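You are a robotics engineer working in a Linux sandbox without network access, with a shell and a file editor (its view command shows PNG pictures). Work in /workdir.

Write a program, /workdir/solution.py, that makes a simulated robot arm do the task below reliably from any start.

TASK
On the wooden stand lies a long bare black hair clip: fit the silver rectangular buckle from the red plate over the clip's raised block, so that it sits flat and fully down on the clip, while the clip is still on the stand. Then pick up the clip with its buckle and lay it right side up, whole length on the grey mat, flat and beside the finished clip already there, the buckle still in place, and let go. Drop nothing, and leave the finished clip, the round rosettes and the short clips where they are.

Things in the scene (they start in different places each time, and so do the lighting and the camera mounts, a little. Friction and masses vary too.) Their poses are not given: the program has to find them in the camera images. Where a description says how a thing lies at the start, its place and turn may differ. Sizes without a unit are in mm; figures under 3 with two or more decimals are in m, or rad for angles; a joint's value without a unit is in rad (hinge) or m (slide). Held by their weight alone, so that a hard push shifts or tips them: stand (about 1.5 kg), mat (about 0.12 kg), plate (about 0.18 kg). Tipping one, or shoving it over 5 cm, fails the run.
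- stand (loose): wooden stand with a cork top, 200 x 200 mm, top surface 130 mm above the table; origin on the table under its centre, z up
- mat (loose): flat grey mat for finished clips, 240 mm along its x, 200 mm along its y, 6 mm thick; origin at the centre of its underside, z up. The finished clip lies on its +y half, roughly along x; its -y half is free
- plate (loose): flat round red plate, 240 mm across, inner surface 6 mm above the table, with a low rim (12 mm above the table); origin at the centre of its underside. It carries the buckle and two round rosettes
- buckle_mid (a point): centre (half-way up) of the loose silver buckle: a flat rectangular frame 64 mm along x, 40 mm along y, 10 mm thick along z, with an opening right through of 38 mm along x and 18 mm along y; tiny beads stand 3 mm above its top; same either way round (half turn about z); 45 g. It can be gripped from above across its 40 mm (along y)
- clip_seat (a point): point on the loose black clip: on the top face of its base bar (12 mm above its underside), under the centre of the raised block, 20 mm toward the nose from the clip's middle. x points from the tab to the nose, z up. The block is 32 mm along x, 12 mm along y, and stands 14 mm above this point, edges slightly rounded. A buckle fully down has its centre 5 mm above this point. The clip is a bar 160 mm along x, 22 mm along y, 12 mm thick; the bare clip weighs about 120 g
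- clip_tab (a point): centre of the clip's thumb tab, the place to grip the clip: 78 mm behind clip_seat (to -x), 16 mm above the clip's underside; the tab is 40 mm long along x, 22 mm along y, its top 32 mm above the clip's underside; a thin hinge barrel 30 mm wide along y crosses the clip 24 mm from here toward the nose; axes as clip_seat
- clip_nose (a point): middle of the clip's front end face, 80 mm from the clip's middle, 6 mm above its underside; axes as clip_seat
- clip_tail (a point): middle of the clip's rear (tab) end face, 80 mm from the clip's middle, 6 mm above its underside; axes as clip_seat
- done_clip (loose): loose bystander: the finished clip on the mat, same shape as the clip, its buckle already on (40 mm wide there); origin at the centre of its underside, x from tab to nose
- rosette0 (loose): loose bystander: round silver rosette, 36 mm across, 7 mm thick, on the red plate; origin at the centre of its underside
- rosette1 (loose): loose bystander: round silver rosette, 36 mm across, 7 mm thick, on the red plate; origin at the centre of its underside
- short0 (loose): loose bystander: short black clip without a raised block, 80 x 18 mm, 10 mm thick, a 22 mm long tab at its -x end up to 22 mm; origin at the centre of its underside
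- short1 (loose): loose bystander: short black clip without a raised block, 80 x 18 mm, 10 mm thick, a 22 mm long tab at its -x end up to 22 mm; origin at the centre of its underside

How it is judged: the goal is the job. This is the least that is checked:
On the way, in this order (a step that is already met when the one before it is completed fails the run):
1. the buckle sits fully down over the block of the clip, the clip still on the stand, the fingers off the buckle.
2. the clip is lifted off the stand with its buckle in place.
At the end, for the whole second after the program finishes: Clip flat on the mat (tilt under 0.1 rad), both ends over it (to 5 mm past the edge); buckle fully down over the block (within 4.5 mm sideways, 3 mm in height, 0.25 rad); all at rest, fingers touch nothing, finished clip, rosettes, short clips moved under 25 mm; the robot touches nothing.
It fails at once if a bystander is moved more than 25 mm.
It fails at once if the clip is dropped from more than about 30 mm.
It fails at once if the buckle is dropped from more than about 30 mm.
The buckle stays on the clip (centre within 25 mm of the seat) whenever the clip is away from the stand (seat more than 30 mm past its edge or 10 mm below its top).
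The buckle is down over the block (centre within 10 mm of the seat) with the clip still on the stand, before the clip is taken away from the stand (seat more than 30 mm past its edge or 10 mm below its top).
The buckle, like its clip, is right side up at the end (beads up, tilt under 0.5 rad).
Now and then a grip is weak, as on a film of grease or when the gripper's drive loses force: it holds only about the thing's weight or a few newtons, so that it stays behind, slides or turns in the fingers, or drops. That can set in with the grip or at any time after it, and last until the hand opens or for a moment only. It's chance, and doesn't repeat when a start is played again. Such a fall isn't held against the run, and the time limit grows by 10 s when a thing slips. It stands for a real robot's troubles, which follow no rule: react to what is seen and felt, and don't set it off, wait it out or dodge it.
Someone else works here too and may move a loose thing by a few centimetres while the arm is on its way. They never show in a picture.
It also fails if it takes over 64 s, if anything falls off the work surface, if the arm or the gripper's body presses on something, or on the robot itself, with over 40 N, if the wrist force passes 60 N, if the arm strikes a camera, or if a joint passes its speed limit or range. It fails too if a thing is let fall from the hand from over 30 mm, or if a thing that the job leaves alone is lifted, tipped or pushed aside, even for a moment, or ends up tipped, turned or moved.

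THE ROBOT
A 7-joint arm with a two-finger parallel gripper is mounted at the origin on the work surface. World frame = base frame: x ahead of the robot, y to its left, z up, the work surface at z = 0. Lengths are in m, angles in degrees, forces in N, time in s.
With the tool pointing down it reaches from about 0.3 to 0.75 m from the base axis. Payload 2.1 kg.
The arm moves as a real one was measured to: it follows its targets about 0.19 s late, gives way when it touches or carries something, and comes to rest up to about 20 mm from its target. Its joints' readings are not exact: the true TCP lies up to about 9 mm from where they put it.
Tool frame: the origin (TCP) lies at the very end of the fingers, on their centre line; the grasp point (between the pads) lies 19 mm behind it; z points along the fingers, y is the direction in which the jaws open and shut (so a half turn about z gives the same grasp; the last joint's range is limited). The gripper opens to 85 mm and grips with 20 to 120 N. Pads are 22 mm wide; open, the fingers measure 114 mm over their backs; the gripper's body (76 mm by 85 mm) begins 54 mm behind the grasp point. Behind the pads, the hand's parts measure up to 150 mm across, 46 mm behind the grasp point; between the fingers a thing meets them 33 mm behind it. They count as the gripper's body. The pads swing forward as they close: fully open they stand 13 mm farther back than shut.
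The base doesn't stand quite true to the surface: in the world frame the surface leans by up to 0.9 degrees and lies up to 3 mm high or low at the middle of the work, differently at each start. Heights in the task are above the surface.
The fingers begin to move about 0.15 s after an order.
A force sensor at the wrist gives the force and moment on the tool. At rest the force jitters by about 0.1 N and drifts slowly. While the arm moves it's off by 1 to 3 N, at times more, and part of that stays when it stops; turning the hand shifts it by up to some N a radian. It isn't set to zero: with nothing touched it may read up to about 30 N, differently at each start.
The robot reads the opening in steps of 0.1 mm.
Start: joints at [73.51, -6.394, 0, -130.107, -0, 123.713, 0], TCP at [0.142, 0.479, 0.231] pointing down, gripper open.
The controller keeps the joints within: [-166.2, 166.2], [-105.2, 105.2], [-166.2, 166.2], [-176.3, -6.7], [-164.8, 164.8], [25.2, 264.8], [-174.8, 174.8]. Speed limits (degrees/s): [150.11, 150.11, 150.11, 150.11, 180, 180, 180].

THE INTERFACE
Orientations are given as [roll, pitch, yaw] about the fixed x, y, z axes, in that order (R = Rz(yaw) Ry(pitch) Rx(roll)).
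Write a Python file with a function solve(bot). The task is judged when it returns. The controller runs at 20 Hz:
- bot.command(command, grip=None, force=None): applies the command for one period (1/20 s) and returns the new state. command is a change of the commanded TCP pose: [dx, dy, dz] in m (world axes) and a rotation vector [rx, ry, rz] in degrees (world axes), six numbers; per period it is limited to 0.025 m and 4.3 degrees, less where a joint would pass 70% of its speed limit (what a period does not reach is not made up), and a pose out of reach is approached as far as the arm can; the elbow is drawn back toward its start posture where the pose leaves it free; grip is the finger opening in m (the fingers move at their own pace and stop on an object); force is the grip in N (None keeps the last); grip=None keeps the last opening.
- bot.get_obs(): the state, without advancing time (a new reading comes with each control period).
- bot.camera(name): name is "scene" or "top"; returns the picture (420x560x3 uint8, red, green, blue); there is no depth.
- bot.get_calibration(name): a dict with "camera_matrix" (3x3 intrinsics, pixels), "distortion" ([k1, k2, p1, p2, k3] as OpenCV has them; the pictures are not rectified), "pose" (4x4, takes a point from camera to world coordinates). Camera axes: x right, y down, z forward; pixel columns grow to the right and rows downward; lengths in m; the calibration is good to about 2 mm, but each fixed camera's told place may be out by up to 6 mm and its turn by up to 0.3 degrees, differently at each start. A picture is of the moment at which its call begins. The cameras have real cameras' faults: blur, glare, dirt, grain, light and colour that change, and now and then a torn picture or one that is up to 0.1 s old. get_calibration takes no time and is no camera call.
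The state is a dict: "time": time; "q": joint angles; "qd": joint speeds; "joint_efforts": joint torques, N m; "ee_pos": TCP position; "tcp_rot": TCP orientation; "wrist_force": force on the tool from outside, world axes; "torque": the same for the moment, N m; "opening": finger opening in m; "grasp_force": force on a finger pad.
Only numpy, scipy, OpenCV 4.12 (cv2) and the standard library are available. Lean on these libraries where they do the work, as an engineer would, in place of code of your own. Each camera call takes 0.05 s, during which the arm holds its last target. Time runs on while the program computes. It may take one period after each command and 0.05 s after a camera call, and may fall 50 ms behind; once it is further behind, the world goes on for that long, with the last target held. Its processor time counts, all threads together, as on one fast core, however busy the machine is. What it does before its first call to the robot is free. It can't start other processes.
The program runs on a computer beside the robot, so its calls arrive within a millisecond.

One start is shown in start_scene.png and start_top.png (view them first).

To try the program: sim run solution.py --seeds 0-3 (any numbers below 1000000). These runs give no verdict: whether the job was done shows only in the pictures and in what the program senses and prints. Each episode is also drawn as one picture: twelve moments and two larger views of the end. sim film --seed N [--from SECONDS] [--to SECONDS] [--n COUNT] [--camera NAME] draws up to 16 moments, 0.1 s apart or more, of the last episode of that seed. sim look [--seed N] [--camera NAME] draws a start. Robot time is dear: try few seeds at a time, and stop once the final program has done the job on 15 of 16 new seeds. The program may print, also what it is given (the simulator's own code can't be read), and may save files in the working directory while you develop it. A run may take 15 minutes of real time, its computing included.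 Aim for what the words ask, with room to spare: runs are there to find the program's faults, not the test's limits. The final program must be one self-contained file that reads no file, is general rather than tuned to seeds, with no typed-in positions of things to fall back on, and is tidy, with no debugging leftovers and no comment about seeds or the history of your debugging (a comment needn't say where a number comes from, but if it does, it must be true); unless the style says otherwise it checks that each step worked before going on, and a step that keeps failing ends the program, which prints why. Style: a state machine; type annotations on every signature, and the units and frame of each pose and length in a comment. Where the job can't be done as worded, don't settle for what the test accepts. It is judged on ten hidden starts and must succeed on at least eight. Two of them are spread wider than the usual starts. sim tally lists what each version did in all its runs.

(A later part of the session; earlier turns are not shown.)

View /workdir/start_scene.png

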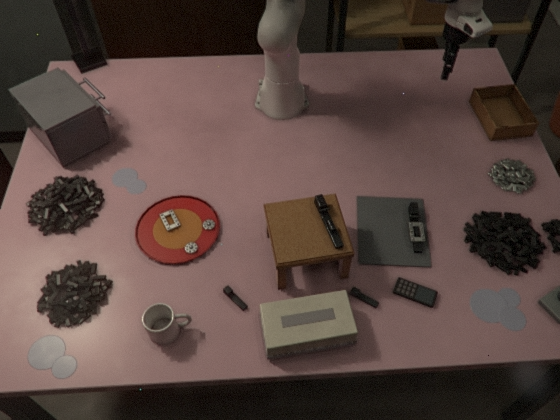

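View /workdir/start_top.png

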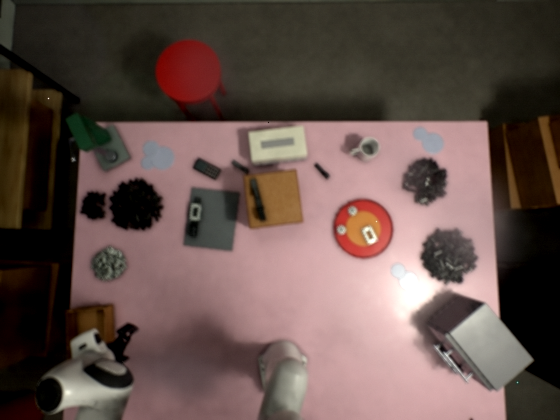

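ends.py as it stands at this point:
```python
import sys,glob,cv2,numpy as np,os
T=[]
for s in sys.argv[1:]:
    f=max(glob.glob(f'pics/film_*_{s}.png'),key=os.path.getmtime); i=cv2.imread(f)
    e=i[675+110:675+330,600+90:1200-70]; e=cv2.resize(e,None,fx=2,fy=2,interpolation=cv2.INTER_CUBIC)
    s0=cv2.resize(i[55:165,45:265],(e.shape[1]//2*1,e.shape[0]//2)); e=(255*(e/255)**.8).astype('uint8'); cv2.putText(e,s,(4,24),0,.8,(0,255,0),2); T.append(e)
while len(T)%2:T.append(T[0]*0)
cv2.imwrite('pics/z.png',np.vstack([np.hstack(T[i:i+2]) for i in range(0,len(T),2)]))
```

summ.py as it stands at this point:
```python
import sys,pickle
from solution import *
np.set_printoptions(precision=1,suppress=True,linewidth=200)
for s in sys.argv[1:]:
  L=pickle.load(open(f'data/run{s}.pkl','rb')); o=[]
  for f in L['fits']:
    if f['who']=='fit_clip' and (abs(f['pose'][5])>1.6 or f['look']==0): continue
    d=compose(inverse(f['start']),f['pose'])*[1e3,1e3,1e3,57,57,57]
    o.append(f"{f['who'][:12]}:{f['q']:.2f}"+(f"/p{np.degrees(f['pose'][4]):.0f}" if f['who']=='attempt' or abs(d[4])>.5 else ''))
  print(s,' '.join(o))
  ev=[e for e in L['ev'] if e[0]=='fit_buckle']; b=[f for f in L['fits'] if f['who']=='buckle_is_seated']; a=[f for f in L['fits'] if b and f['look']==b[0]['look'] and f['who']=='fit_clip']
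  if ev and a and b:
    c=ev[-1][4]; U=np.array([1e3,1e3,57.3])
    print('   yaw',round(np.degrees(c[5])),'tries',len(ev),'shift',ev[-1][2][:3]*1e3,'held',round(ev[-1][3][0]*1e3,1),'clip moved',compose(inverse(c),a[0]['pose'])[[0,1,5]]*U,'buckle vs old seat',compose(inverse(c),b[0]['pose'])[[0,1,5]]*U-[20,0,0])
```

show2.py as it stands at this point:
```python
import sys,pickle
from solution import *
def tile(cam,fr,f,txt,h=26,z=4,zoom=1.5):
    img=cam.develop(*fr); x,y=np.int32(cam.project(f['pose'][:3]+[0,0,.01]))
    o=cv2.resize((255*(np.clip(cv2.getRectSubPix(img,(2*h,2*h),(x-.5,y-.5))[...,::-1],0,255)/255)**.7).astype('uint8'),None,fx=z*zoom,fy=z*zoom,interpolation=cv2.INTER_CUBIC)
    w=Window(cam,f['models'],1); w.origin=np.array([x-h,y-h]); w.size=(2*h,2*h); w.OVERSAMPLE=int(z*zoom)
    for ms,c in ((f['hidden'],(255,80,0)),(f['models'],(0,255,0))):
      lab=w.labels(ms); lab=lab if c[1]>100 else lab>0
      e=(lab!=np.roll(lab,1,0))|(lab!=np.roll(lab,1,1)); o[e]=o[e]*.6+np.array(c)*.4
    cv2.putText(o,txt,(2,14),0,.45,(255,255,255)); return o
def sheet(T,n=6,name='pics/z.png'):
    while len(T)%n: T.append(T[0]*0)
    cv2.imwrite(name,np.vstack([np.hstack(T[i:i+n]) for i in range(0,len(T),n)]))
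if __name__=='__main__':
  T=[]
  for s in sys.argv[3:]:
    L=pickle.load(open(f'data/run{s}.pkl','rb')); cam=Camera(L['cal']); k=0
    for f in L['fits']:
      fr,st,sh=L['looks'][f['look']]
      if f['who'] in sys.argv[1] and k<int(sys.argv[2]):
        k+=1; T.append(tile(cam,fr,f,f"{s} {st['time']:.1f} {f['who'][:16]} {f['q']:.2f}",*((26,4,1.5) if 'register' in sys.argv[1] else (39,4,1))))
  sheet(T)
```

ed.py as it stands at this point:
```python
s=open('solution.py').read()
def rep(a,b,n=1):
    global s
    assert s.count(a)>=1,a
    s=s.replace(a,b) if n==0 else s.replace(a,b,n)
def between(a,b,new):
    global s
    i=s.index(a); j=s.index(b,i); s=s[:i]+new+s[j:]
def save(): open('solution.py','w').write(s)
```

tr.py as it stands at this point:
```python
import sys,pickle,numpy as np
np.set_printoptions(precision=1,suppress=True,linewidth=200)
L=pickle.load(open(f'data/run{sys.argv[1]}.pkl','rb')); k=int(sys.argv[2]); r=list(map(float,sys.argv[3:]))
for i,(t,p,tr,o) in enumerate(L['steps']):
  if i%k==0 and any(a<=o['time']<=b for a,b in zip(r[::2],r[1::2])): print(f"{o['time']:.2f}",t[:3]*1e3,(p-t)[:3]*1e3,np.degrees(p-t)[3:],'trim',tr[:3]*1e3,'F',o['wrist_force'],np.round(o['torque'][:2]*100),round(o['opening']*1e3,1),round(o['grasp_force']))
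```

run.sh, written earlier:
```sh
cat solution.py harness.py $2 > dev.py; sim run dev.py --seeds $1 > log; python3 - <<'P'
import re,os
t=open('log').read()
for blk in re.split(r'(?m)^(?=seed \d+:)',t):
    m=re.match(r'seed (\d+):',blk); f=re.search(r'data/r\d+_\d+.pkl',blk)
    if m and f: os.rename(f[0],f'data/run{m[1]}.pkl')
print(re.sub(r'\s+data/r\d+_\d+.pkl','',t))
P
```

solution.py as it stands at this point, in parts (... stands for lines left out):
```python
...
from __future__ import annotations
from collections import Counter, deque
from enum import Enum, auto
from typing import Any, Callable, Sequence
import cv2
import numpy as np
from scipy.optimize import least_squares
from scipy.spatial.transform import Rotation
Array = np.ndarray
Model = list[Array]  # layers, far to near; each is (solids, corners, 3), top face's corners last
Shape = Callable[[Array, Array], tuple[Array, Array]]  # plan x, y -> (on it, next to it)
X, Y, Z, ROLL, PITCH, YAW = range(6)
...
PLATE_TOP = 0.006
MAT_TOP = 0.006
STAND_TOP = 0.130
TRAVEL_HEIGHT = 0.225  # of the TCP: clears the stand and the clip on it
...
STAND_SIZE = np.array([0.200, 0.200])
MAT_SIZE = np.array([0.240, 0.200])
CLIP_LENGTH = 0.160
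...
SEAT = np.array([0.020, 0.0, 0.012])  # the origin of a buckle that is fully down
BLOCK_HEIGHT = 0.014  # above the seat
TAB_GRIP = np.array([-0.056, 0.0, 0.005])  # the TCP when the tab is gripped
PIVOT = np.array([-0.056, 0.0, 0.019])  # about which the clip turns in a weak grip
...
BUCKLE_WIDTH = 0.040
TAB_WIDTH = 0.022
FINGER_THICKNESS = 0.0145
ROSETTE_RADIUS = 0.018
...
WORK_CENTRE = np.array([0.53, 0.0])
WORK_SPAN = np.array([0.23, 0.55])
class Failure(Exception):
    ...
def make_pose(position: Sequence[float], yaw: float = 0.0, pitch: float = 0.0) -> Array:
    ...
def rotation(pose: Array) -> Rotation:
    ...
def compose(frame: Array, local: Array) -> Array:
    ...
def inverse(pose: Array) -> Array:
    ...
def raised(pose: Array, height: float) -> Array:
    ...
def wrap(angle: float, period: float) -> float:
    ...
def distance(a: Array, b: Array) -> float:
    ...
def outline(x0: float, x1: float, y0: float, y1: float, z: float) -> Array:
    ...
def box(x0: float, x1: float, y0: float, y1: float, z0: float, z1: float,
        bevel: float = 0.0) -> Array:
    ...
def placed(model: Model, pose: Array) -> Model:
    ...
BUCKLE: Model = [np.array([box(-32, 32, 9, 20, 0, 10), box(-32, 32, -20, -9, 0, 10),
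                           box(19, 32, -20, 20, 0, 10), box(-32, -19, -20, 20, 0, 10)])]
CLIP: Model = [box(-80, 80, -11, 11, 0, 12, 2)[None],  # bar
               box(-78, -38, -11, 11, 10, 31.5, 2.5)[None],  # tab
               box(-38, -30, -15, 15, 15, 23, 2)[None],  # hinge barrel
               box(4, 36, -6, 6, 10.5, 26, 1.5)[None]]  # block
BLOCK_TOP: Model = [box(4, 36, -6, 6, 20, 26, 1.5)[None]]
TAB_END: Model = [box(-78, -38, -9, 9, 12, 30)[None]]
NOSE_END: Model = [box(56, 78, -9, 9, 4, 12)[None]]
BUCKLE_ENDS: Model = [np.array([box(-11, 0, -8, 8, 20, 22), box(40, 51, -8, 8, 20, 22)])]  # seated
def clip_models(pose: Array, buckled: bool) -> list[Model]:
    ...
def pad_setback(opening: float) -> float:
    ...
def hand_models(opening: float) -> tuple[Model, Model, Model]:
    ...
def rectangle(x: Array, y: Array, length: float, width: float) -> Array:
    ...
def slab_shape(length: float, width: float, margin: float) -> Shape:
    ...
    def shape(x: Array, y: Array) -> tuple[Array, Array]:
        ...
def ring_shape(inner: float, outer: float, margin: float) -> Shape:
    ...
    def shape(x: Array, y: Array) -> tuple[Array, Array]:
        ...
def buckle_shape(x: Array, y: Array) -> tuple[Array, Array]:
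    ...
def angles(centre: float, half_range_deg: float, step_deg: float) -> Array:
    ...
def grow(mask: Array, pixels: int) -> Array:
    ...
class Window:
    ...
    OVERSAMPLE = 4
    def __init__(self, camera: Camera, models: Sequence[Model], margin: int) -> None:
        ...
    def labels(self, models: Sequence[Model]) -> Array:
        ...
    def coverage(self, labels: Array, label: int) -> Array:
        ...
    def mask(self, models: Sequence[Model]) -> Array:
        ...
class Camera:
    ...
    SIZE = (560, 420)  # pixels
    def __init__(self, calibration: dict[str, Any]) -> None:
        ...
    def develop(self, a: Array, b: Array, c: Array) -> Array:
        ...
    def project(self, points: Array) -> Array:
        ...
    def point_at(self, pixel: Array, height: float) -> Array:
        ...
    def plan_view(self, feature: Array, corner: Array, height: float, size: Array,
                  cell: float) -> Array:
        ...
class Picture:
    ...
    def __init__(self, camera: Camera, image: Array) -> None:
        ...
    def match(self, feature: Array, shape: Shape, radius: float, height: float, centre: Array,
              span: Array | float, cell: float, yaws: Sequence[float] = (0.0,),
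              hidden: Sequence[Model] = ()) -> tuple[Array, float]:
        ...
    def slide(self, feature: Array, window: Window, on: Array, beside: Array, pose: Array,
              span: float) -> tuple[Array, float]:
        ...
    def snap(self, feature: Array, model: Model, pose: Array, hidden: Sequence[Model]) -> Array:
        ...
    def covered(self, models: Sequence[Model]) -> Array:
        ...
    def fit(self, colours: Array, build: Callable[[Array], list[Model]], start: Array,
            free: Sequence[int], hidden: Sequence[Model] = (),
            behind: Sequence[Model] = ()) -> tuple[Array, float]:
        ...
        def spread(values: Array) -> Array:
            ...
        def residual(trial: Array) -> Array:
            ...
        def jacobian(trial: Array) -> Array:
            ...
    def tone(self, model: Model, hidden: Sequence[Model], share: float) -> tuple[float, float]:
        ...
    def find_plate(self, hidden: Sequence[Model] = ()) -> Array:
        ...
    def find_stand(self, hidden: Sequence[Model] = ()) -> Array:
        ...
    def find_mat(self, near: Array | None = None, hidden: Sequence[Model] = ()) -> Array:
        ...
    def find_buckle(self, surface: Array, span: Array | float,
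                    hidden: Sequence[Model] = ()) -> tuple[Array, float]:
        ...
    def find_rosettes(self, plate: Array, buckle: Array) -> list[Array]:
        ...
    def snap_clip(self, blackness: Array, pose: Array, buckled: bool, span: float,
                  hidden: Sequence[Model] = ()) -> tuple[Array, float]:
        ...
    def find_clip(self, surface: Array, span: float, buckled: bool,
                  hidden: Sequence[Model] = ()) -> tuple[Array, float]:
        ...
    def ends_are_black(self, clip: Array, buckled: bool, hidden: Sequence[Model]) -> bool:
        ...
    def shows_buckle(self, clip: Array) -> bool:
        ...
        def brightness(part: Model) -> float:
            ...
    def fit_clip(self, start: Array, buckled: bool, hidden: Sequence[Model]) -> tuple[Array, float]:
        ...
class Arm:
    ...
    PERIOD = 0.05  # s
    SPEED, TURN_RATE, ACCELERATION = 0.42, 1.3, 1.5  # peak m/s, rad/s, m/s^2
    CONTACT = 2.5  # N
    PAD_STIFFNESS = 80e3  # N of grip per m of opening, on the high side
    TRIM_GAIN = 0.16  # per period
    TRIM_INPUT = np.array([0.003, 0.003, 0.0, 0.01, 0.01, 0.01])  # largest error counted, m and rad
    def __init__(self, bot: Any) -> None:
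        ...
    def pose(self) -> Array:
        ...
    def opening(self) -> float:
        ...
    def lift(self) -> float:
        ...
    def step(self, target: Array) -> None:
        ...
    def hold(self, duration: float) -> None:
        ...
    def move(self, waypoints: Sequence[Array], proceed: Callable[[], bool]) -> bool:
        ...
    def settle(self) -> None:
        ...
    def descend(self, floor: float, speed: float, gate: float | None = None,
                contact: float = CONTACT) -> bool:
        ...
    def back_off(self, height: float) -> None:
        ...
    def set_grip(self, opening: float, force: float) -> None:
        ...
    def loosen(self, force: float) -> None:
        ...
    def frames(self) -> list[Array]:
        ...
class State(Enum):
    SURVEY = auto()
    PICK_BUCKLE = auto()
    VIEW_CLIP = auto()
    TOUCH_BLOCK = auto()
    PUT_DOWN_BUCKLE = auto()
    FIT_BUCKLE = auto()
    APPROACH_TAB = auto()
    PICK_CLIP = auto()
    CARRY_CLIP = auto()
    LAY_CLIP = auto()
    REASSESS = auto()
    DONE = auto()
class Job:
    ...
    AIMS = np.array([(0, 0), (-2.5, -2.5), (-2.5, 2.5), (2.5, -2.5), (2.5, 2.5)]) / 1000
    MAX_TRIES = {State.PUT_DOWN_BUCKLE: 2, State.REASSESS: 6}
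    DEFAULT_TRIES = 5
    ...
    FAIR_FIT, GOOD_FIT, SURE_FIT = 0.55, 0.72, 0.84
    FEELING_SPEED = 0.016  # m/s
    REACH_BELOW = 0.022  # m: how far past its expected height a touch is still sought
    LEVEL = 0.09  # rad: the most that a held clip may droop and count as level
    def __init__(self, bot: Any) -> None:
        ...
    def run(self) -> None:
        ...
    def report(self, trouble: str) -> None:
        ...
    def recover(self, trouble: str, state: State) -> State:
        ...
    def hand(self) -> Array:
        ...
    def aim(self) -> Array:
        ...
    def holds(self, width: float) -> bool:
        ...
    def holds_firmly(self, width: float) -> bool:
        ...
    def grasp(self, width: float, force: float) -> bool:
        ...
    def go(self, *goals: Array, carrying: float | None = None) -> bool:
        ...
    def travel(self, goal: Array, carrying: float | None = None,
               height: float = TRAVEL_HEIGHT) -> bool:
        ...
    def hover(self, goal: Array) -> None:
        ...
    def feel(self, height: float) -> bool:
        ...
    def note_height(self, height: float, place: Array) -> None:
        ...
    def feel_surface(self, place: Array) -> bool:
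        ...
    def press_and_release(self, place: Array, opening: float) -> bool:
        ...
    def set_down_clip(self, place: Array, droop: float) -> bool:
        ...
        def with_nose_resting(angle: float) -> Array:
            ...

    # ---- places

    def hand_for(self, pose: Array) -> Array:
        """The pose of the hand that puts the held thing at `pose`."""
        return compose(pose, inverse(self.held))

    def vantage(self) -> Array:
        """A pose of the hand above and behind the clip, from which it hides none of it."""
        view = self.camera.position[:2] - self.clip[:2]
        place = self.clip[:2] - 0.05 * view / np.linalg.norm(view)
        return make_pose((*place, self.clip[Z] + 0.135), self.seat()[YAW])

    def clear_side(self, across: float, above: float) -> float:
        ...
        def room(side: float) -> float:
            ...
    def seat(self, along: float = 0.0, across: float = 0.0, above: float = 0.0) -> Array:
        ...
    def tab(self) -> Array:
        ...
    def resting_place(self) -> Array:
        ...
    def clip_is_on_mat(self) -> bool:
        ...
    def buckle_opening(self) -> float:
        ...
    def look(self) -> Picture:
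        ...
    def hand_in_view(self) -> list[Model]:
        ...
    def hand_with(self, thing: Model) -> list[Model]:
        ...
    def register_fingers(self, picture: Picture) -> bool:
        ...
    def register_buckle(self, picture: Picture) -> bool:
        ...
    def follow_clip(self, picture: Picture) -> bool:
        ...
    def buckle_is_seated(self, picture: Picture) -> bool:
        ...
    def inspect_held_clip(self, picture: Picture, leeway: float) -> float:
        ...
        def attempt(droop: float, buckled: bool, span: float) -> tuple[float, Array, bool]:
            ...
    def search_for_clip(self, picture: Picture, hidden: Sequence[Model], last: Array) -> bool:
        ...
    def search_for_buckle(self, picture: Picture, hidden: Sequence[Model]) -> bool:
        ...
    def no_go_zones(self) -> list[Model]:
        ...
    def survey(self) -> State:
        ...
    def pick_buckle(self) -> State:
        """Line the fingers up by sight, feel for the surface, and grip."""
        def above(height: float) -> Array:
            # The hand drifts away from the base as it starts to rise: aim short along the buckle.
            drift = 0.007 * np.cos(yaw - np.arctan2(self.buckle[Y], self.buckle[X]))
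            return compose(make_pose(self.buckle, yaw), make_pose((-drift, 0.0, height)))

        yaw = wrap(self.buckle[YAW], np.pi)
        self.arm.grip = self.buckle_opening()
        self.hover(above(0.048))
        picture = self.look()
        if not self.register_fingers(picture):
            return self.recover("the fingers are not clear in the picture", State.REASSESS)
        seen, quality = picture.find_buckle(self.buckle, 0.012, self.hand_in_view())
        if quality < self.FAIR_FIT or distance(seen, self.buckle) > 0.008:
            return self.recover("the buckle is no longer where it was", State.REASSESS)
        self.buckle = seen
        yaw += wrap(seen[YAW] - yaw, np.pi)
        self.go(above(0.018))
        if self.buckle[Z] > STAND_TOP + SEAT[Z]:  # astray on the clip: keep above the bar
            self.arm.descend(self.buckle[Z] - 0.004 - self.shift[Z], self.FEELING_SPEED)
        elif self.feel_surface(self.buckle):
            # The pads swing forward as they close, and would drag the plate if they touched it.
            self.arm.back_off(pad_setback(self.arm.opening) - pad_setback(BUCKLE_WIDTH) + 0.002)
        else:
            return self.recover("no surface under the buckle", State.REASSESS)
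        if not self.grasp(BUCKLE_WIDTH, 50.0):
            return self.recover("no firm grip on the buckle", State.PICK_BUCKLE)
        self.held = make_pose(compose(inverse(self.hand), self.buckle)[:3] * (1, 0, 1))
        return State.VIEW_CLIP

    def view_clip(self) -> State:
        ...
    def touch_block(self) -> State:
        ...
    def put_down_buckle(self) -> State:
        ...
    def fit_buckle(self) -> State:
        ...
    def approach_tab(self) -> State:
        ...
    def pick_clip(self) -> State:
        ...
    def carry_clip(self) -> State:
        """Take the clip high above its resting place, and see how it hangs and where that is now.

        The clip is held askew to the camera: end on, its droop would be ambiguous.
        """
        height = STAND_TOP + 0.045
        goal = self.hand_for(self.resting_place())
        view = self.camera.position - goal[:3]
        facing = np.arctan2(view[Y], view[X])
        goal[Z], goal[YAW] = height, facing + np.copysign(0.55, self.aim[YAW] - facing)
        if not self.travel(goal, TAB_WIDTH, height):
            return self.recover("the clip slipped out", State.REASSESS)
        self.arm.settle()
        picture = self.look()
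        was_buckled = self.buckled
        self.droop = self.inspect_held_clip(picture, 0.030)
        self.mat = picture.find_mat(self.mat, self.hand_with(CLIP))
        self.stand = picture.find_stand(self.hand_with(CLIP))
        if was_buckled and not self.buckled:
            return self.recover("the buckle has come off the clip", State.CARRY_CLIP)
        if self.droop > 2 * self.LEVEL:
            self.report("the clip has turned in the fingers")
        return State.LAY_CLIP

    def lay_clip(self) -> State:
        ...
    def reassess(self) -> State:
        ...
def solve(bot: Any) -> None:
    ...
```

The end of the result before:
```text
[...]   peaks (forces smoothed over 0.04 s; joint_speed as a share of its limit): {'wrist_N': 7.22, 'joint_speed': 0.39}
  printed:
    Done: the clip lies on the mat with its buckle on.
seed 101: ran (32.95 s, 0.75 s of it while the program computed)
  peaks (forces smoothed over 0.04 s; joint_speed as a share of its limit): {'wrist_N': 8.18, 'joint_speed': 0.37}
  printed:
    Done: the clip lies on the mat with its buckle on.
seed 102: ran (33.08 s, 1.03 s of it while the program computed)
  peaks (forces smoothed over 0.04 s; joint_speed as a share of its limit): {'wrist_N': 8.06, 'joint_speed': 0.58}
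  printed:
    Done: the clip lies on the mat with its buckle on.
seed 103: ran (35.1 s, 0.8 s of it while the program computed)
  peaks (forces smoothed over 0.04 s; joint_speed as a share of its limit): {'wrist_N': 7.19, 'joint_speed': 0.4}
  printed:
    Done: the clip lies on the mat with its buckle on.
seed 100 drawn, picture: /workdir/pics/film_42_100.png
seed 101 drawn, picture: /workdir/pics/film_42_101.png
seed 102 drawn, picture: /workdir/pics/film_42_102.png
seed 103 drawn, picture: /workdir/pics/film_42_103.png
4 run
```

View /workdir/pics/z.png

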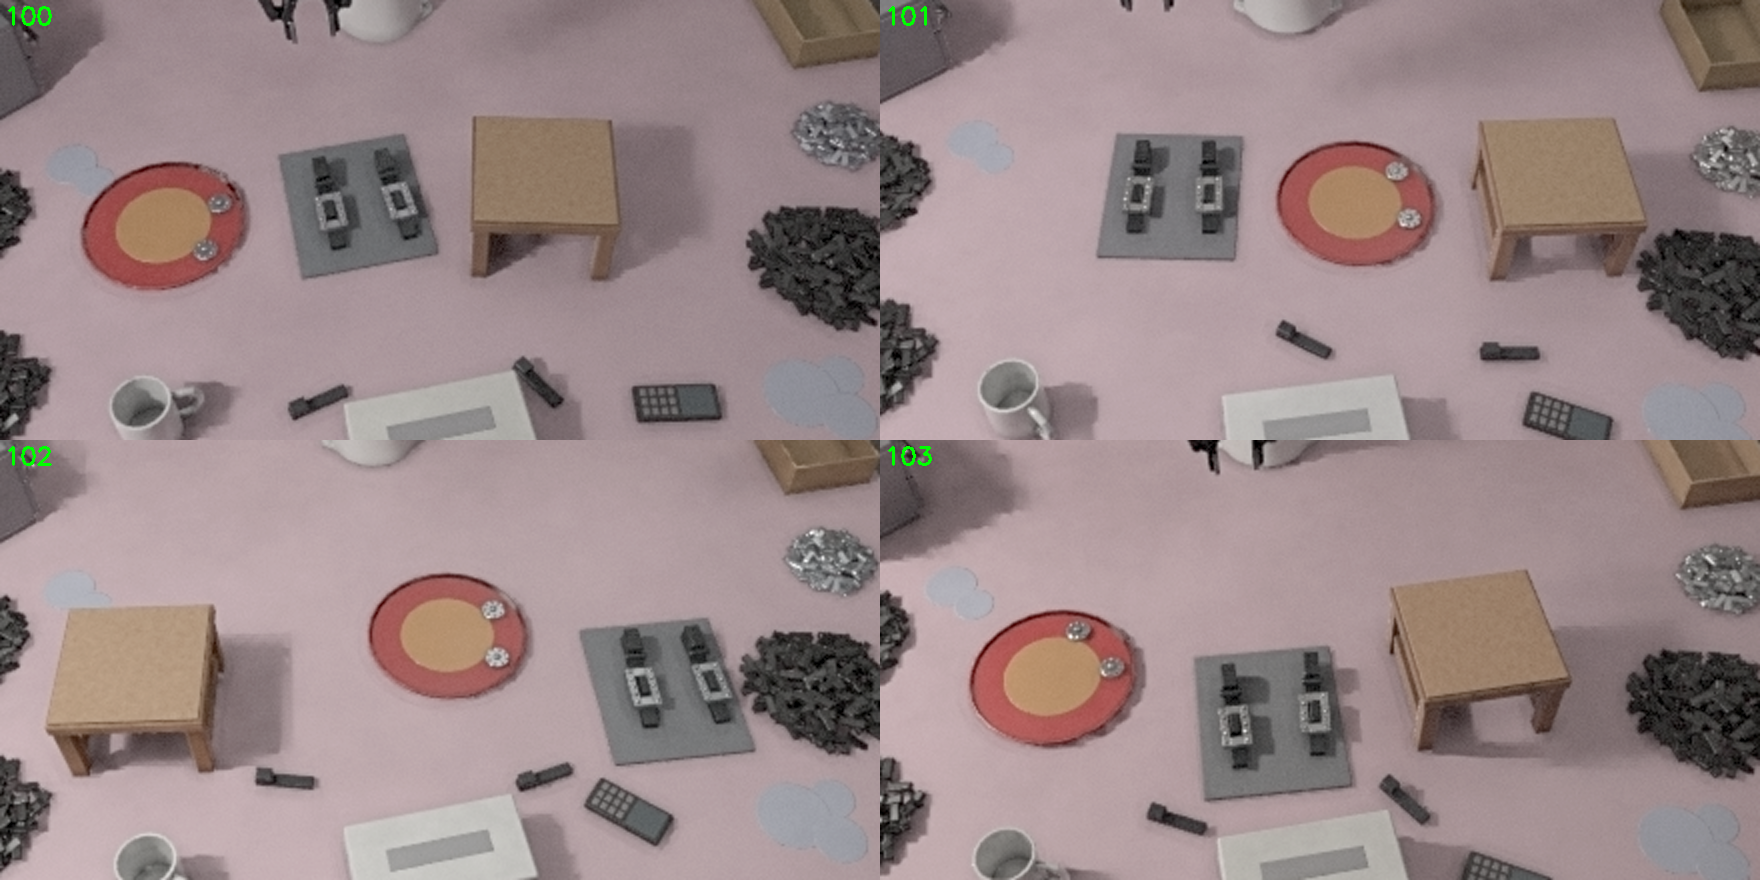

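```bash
cd /workdir && sim run solution.py --seeds 104-109 | grep -v drawn; python3 ends.py 104 105 106 107 108 109; sim tally | tail -1
```

View /workdir/pics/z.png

```text
seed 104: ran (34.45 s, 0.85 s of it while the program computed)
  peaks (forces smoothed over 0.04 s; joint_speed as a share of its limit): {'wrist_N': 7.43, 'joint_speed': 0.43}
  printed:
    Done: the clip lies on the mat with its buckle on.
seed 105: ran (35.93 s, 1.03 s of it while the program computed)
  peaks (forces smoothed over 0.04 s; joint_speed as a share of its limit): {'wrist_N': 10.0, 'joint_speed': 0.46}
  printed:
    Done: the clip lies on the mat with its buckle on.
seed 106: ran (50.93 s, 2.88 s of it while the program computed)
  peaks (forces smoothed over 0.04 s; joint_speed as a share of its limit): {'wrist_N': 7.78, 'joint_speed': 0.46}
  printed:
    4.7 s: the fingers are not clear in the picture
    9.5 s: the fingers are not clear in the picture
    32.5 s: the held clip is not clear in the picture; going by touch
    32.5 s: the clip slipped out
    Done: the clip lies on the mat with its buckle on.
seed 107: ran (34.84 s, 1.04 s of it while the program computed)
  peaks (forces smoothed over 0.04 s; joint_speed as a share of its limit): {'wrist_N': 8.4, 'joint_speed': 0.48}
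  printed:
    Done: the clip lies on the mat with its buckle on.
seed 108: ran (34.17 s, 0.67 s of it while the program computed)
  peaks (forces smoothed over 0.04 s; joint_speed as a share of its limit): {'wrist_N': 8.86, 'joint_speed': 0.44}
  printed:
    Done: the clip lies on the mat with its buckle on.
seed 109: ran (34.65 s, 0.9 s of it while the program computed)
  peaks (forces smoothed over 0.04 s; joint_speed as a share of its limit): {'wrist_N': 7.34, 'joint_speed': 0.54}
  printed:
    Done: the clip lies on the mat with its buckle on.
6 run
version 15, solution.py as it stands: 10 runs, on seeds 100-109; peak wrist force 10 N, highest fall 4 mm, largest shift of a thing to be left alone 1 mm
```

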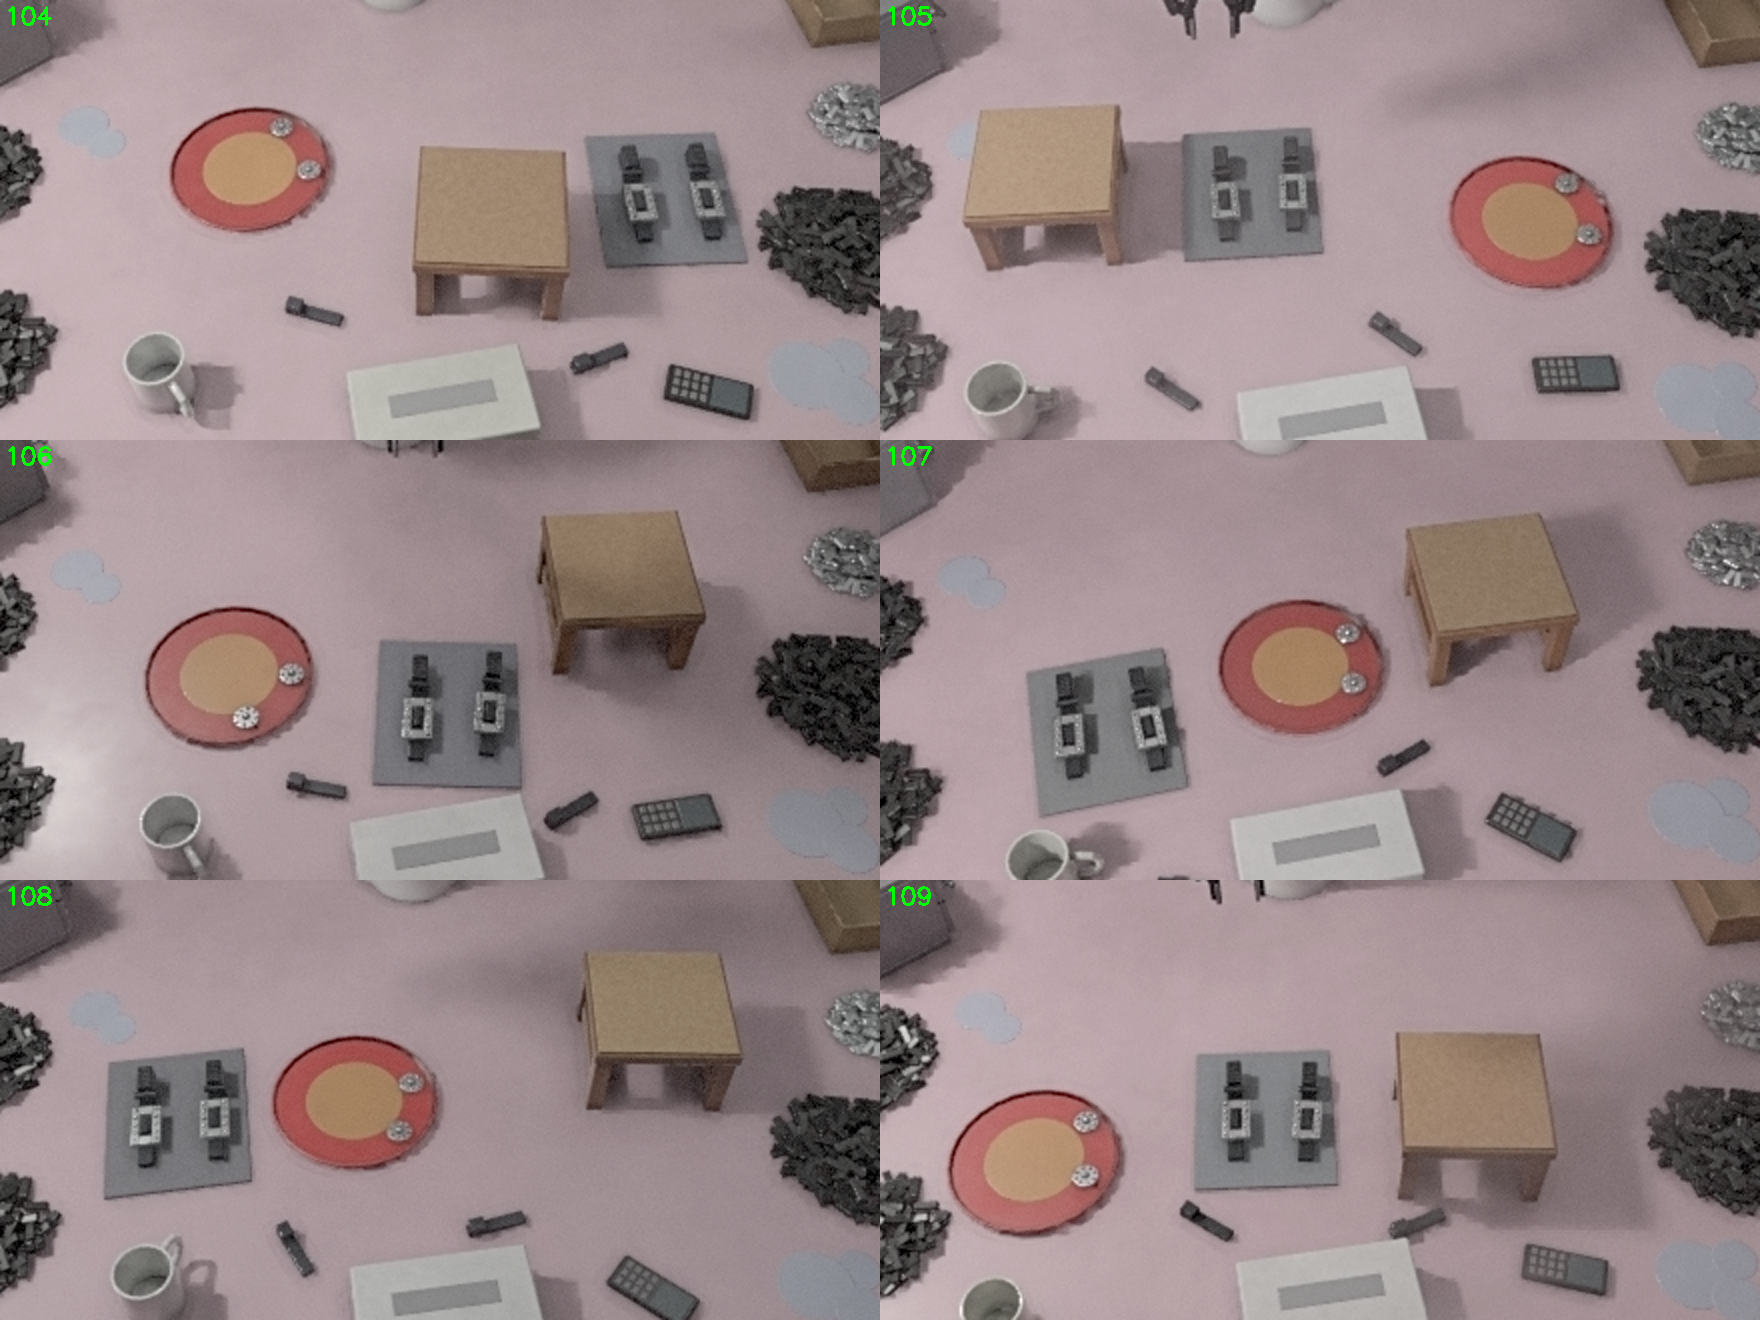

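```bash
cd /workdir && cat > f6.py <<'E'

def _stop(self): raise Failure('end of probe')
Job.reassess=_stop; Job.view_clip=_stop
E
bash run.sh 106 f6.py; python3 summ.py 106 2>&1 | head -1; python3 show2.py register_fingers 1 106 18 6 11 8 9 14 10 3 4 5 12
```

View /workdir/pics/z.png

```text
seed 106: ran (6.22 s, 0.27 s of it while the program computed)
  peaks (forces smoothed over 0.04 s; joint_speed as a share of its limit): {'wrist_N': 1.67, 'joint_speed': 0.34}
  printed:
    4.8 s: the fingers are not clear in the picture
    Stopped: end of probe
    survey@0.0 pick_buckle@0.1
seed 106 drawn, picture: /workdir/pics/film_49_106.png
1 run

106 find_buckle:0.96 register_fin:0.00
```

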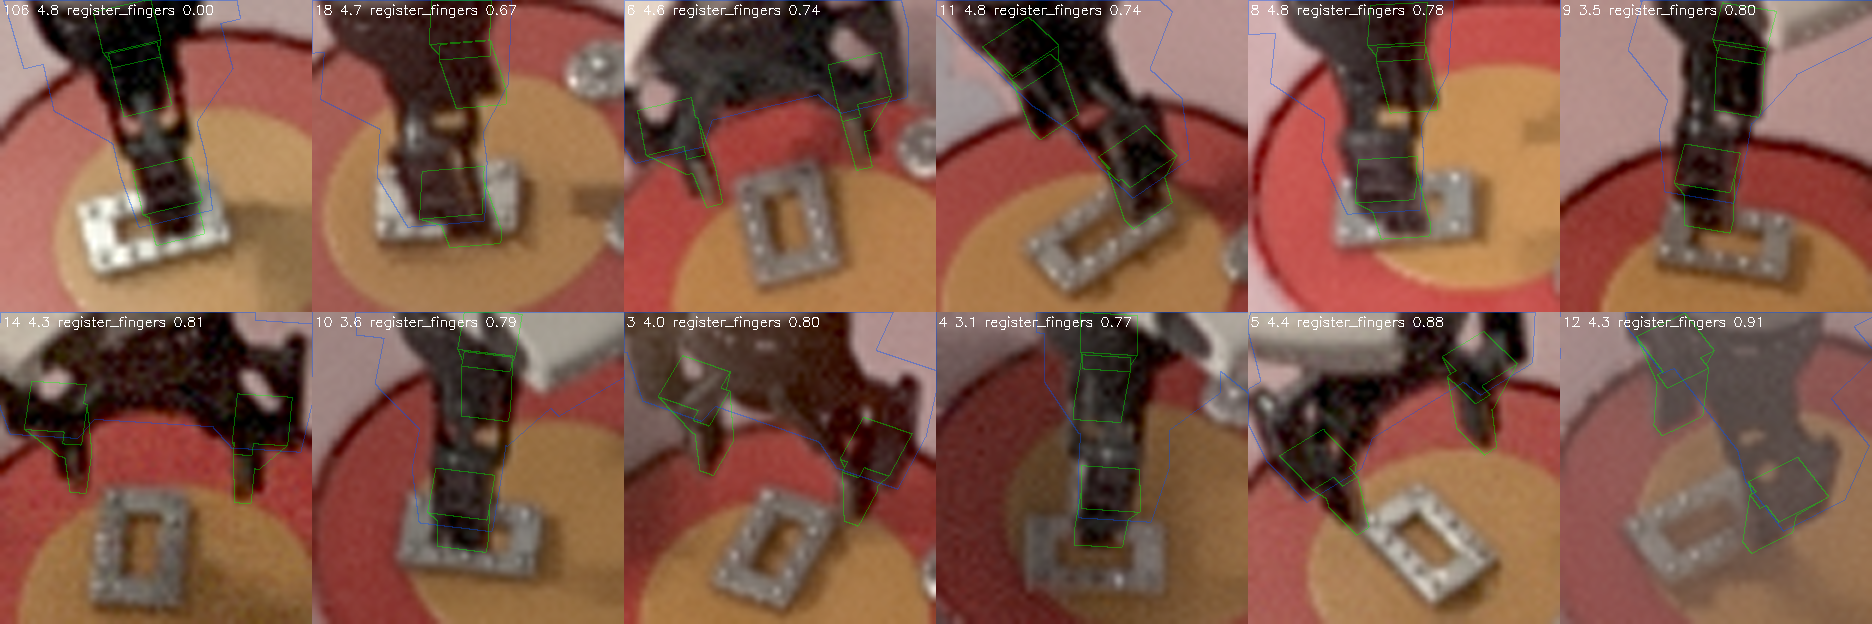

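```bash
cd /workdir && cat > p.py <<'E'
from ed import *
rep('''        self.hover(above(0.048))
''','''        # With the jaws in line with the camera, the hand would hide its own fingers.
        facing = self.facing(self.buckle)
        self.hover(make_pose(above(0.048), np.clip(yaw, facing - 0.8, facing + 0.8)))
''')
rep('''        self.go(above(0.018))
''','''        self.go(above(0.048), above(0.018))
''')
rep('''    def vantage(self)''','''    def facing(self, place: Array) -> float:
        """The yaw (rad) that points from `place` at the camera."""
        view = self.camera.position - place[:3]
        return float(np.arctan2(view[Y], view[X]))

    def vantage(self)''')
rep('''        view = self.camera.position[:2] - self.clip[:2]
        place = self.clip[:2] - 0.05 * view / np.linalg.norm(view)
        return make_pose((*place, self.clip[Z] + 0.135), self.seat()[YAW])''','''        place = compose(make_pose(self.clip, self.facing(self.clip)), make_pose((-0.05, 0, 0.135)))
        return make_pose(place, self.seat()[YAW])''')
rep('''        view = self.camera.position - goal[:3]
        facing = np.arctan2(view[Y], view[X])
''','''        facing = self.facing(goal)
''')
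save()
E
python3 p.py; awk 'length>100{print FILENAME":"FNR": "length}' solution.py; bash run.sh 106 f6.py; bash run.sh 18 f6.py;  python3 show2.py register_fingers,find_buckle 3 106 18; python3 tr.py 106 2 4.4 9.5; sim tally | tail -2
```

View /workdir/pics/z.png

```text
seed 106: ran (10.8 s, 0.25 s of it while the program computed)
  peaks (forces smoothed over 0.04 s; joint_speed as a share of its limit): {'wrist_N': 6.13, 'joint_speed': 0.38}
  printed:
    Stopped: end of probe
    survey@0.0 pick_buckle@0.1
seed 106 drawn, picture: /workdir/pics/film_50_106.png
1 run

seed 18: ran (11.13 s, 0.23 s of it while the program computed)
  peaks (forces smoothed over 0.04 s; joint_speed as a share of its limit): {'wrist_N': 5.76, 'joint_speed': 0.39}
  printed:
    Stopped: end of probe
    survey@0.0 pick_buckle@0.1
seed 18 drawn, picture: /workdir/pics/film_51_18.png
1 run

4.40 [ 515.5 -280.4   54. ] [-3.7  1.3 -7.7] [-0.8  0.8 -0.5] trim [0. 0. 0.] F [ 1.1 -1.9  1. ] [ 2. -8.] 68.0 0
4.50 [ 515.5 -280.4   54. ] [-2.7  1.5 -6.9] [-0.5  0.7 -0.6] trim [0. 0. 0.] F [ 1.1 -1.7  0.8] [ 3. -6.] 68.0 0
4.80 [ 515.6 -280.4   54. ] [-2.4  1.7 -6.5] [-0.2  0.7  0.1] trim [0. 0. 0.] F [ 0.8 -1.8  0.7] [ 1. -5.] 68.0 0
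4.90 [ 515.8 -280.8   54. ] [-2.6  2.1 -6.5] [-0.2  0.7  3.1] trim [0. 0. 0.] F [ 0.8 -1.5  1. ] [ 3. -6.] 68.0 0
5.00 [ 516.2 -281.4   54. ] [-3.   2.6 -6.6] [-0.1  0.7  7.4] trim [0. 0. 0.] F [ 0.9 -1.7  1.2] [ 3. -3.] 68.0 0
5.10 [ 516.6 -282.2   54. ] [-3.6  2.9 -6.5] [-0.2  0.7 10.8] trim [0. 0. 0.] F [ 1.2 -2.   0.8] [-0. -4.] 68.0 0
5.20 [ 517.2 -283.1   54. ] [-3.6  3.6 -6.1] [-0.2  0.6 12.9] trim [0. 0. 0.] F [ 1.2 -1.6  0.7] [ 1. -6.] 68.0 0
5.30 [ 517.7 -283.9   54. ] [-3.4  4.1 -5.6] [-0.3  0.5 13.8] trim [0. 0. 0.] F [ 0.8 -1.4  1.2] [ 2. -5.] 68.0 0
5.40 [ 518.1 -284.7   54. ] [-3.4  4.  -4.9] [-0.3  0.4 13.2] trim [0. 0. 0.] F [ 0.8 -1.8  0.8] [ 3. -8.] 68.0 0
5.50 [ 518.5 -285.2   54. ] [-3.7  3.  -4.2] [-0.4  0.2 11.1] trim [0. 0. 0.] F [ 0.3 -1.5  0.6] [ 2. -6.] 68.0 0
5.60 [ 518.6 -285.5   49.4] [-3.8  1.9  1.1] [-0.4  0.1  7.7] trim [0. 0. 0.] F [ 0.6 -1.6  0.9] [-0. -8.] 68.0 0
5.70 [ 518.6 -285.5   37.4] [-3.9  1.7 13.1] [-0.4  0.   3.9] trim [0. 0. 0.] F [ 1.1 -1.6  1.1] [  2. -11.] 68.0 0
5.80 [ 518.6 -285.5   26.5] [-4.6  1.7 21.6] [-0.6  0.1  2.3] trim [0. 0. 0.] F [ 1.1 -1.7  2.2] [ 2. -8.] 68.0 0
5.90 [ 518.6 -285.5   24. ] [-5.   1.6 17.1] [-0.7 -0.1  1.7] trim [0. 0. 0.] F [ 0.6 -1.9  1.4] [  2. -10.] 68.0 0
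6.00 [ 518.6 -285.5   22.4] [-5.6  2.2  9.1] [-0.9 -0.1  1.5] trim [ 0.5 -0.3  0. ] F [ 1.  -1.8  0.4] [  3. -10.] 68.0 0
6.10 [ 518.6 -285.5   20.8] [-6.4  2.8  3.1] [-1.   0.   1.3] trim [ 1.4 -1.1  0. ] F [ 0.8 -1.8  0. ] [  3. -10.] 68.0 0
6.20 [ 518.6 -285.5   19.2] [-6.4  2.8  0.7] [-0.9  0.1  1.1] trim [ 2.4 -2.   0. ] F [ 0.9 -1.8  0.4] [  3. -10.] 68.0 0
6.30 [ 518.6 -285.5   17.6] [-5.6  2.3  1.1] [-0.6  0.2  0.9] trim [ 3.4 -2.8  0. ] F [ 0.7 -1.9  0.8] [ 3. -9.] 68.0 0
6.40 [ 518.6 -285.5   16. ] [-4.3  1.4  2.7] [-0.3  0.2  0.6] trim [ 4.3 -3.5  0. ] F [ 0.9 -1.8  1.1] [ 1. -9.] 68.0 0
6.50 [ 518.6 -285.5   14.4] [-3.1  0.6  4. ] [0.  0.2 0.3] trim [ 5.3 -3.9  0. ] F [ 0.7 -2.3  1. ] [-1. -8.] 68.0 0
6.60 [ 518.6 -285.5   12.8] [-2.   0.2  4.6] [0.3 0.3 0.1] trim [ 6.2 -4.   0. ] F [ 0.6 -1.8  1. ] [ 0. -7.] 68.0 0
6.70 [ 518.6 -285.5   11.2] [-1.1  0.2  4.6] [ 0.4  0.3 -0.1] trim [ 6.7 -4.1  0. ] F [ 0.6 -2.2  1. ] [-1. -8.] 68.0 0
6.80 [ 518.6 -285.5    9.6] [-0.4  0.3  4.4] [ 0.3  0.2 -0.2] trim [ 7.  -4.1  0. ] F [ 0.9 -1.8  1.3] [ 0. -8.] 68.0 0
6.90 [ 518.6 -285.5    8. ] [0.2 0.5 4.2] [ 0.2  0.1 -0.2] trim [ 7.1 -4.3  0. ] F [ 0.8 -1.9  1. ] [-0. -7.] 68.0 0
7.00 [ 518.6 -285.5    6.4] [0.7 0.6 4.1] [ 0.1  0.  -0.2] trim [ 7.  -4.4  0. ] F [ 0.9 -2.   0.8] [ 2. -8.] 68.0 0
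7.10 [ 518.6 -285.5    4.8] [0.9 0.5 4. ] [ 0.  -0.  -0.1] trim [ 6.8 -4.6  0. ] F [ 0.7 -2.1  1. ] [ 3. -9.] 68.0 0
7.20 [ 518.6 -285.5    3.2] [0.8 0.3 3.9] [-0.  -0.  -0.1] trim [ 6.5 -4.7  0. ] F [ 0.4 -1.8  0.8] [ 3. -9.] 68.0 0
7.30 [ 518.6 -285.5    1.6] [ 0.6 -0.1  4. ] [-0.1 -0.  -0. ] trim [ 6.2 -4.8  0. ] F [ 0.7 -1.7  1.1] [ 2. -8.] 68.0 0
7.40 [ 518.6 -285.5   -0. ] [ 0.3 -0.3  4. ] [-0.1 -0.   0. ] trim [ 6.1 -4.8  0. ] F [ 0.9 -1.7  1. ] [ 1. -8.] 68.0 0
7.50 [ 518.6 -285.5   -1.6] [ 0.  -0.6  4. ] [-0.1 -0.   0. ] trim [ 6.  -4.6  0. ] F [ 0.9 -1.6  1. ] [ 1. -9.] 68.0 0
7.60 [ 518.6 -285.5   -3.2] [-0.1 -0.6  4.1] [-0. -0.  0.] trim [ 6.  -4.4  0. ] F [ 0.8 -1.9  1. ] [ 1. -9.] 68.0 0
7.70 [ 518.6 -285.5   -4.8] [-0.2 -0.5  4.1] [-0. -0.  0.] trim [ 6.1 -4.2  0. ] F [ 0.9 -1.7  1.1] [ 1. -7.] 68.0 0
7.80 [ 518.6 -285.5   -6.4] [-0.2 -0.2  4.1] [-0. -0.  0.] trim [ 6.1 -4.1  0. ] F [ 1.1 -2.   0.9] [ 1. -9.] 68.0 0
7.90 [ 518.6 -285.5   -7.2] [ 0.2 -0.3  4.6] [ 0. -0.  0.] trim [ 6.2 -4.1  0. ] F [-0.3 -1.4  4. ] [15. 16.] 68.0 2
8.00 [ 518.6 -285.5   -2.7] [ 0.3 -0.4  0. ] [ 0.  -0.   0.1] trim [ 6.2 -4.1  0. ] F [-0.4 -1.3  4. ] [19. 17.] 68.0 2
8.10 [ 518.6 -285.5    5. ] [ 0.6 -0.6 -7.5] [ 0.  -0.   0.1] trim [ 6.2 -4.1  0. ] F [ 0.5 -1.6  1. ] [ 8. -1.] 68.0 0
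8.20 [ 518.6 -285.5    5. ] [ 1.9 -1.5 -6.5] [ 0.1 -0.2  0. ] trim [ 6.2 -4.1  0. ] F [ 0.8 -1.8  0.7] [ 2. -8.] 68.0 0
8.30 [ 518.6 -285.5    5. ] [ 3.4 -2.2 -5.5] [ 0.2 -0.4  0. ] trim [ 6.2 -4.1  0. ] F [ 1.2 -1.8  1. ] [ 1. -7.] 68.0 0
8.40 [ 518.6 -285.5    6.2] [ 4.1 -2.5 -6.3] [ 0.2 -0.4  0. ] trim [ 6.2 -4.1  0. ] F [ 0.9 -1.9  0.9] [ 2. -7.] 68.0 0
8.50 [ 518.6 -285.5    7.4] [ 4.3 -2.6 -7.4] [ 0.2 -0.4  0. ] trim [ 6.2 -4.1  0. ] F [ 0.7 -1.7  0.8] [ 2. -8.] 68.0 0
8.60 [ 518.6 -285.5    8.6] [ 4.5 -2.9 -8.5] [ 0.2 -0.5  0. ] trim [ 6.2 -4.1  0. ] F [ 0.7 -1.9  0.8] [ 3. -8.] 68.0 0
8.70 [ 518.6 -285.5    9.8] [ 4.9 -3.2 -9.3] [ 0.2 -0.5  0. ] trim [ 6.2 -4.1  0. ] F [ 0.8 -1.7  0.8] [ 3. -7.] 68.0 0
8.80 [ 518.6 -285.5   11. ] [ 5.3 -3.5 -9.8] [ 0.3 -0.5  0. ] trim [ 6.2 -4.1  0. ] F [ 0.7 -2.1  0.8] [ 4. -7.] 68.0 0
8.90 [ 518.6 -285.5   12.2] [  5.8  -3.7 -10. ] [ 0.4 -0.6  0. ] trim [ 6.2 -4.1  0. ] F [ 0.6 -1.8  0.7] [ 3. -7.] 68.0 0
9.00 [ 518.6 -285.5   12.2] [ 6.4 -4.  -8.8] [ 0.4 -0.7  0. ] trim [ 6.2 -4.1  0. ] F [ 0.7 -1.8  0.8] [ 2. -8.] 68.0 0
9.10 [ 518.6 -285.5   12.2] [ 6.9 -4.2 -7.7] [ 0.5 -0.7  0. ] trim [ 6.2 -4.1  0. ] F [ 0.8 -2.   0.9] [ 4. -9.] 62.2 0
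9.20 [ 518.6 -285.5   12.2] [ 7.1 -4.4 -7.2] [ 0.5 -0.8  0. ] trim [ 6.2 -4.1  0. ] F [ 0.7 -1.9  1.4] [-0.  3.] 47.4 0
9.30 [ 518.6 -285.5   12.2] [ 7.9 -4.8 -5.7] [ 0.6 -0.9  0. ] trim [ 6.2 -4.1  0. ] F [ 0.7 -1.7  1.4] [ -2. -13.] 38.3 51
version 17, dev.py: 2 runs, on seeds 18,106; peak wrist force 6 N, highest fall 0 mm, largest shift of a thing to be left alone 1 mm
The program as it stands hasn't run.
```

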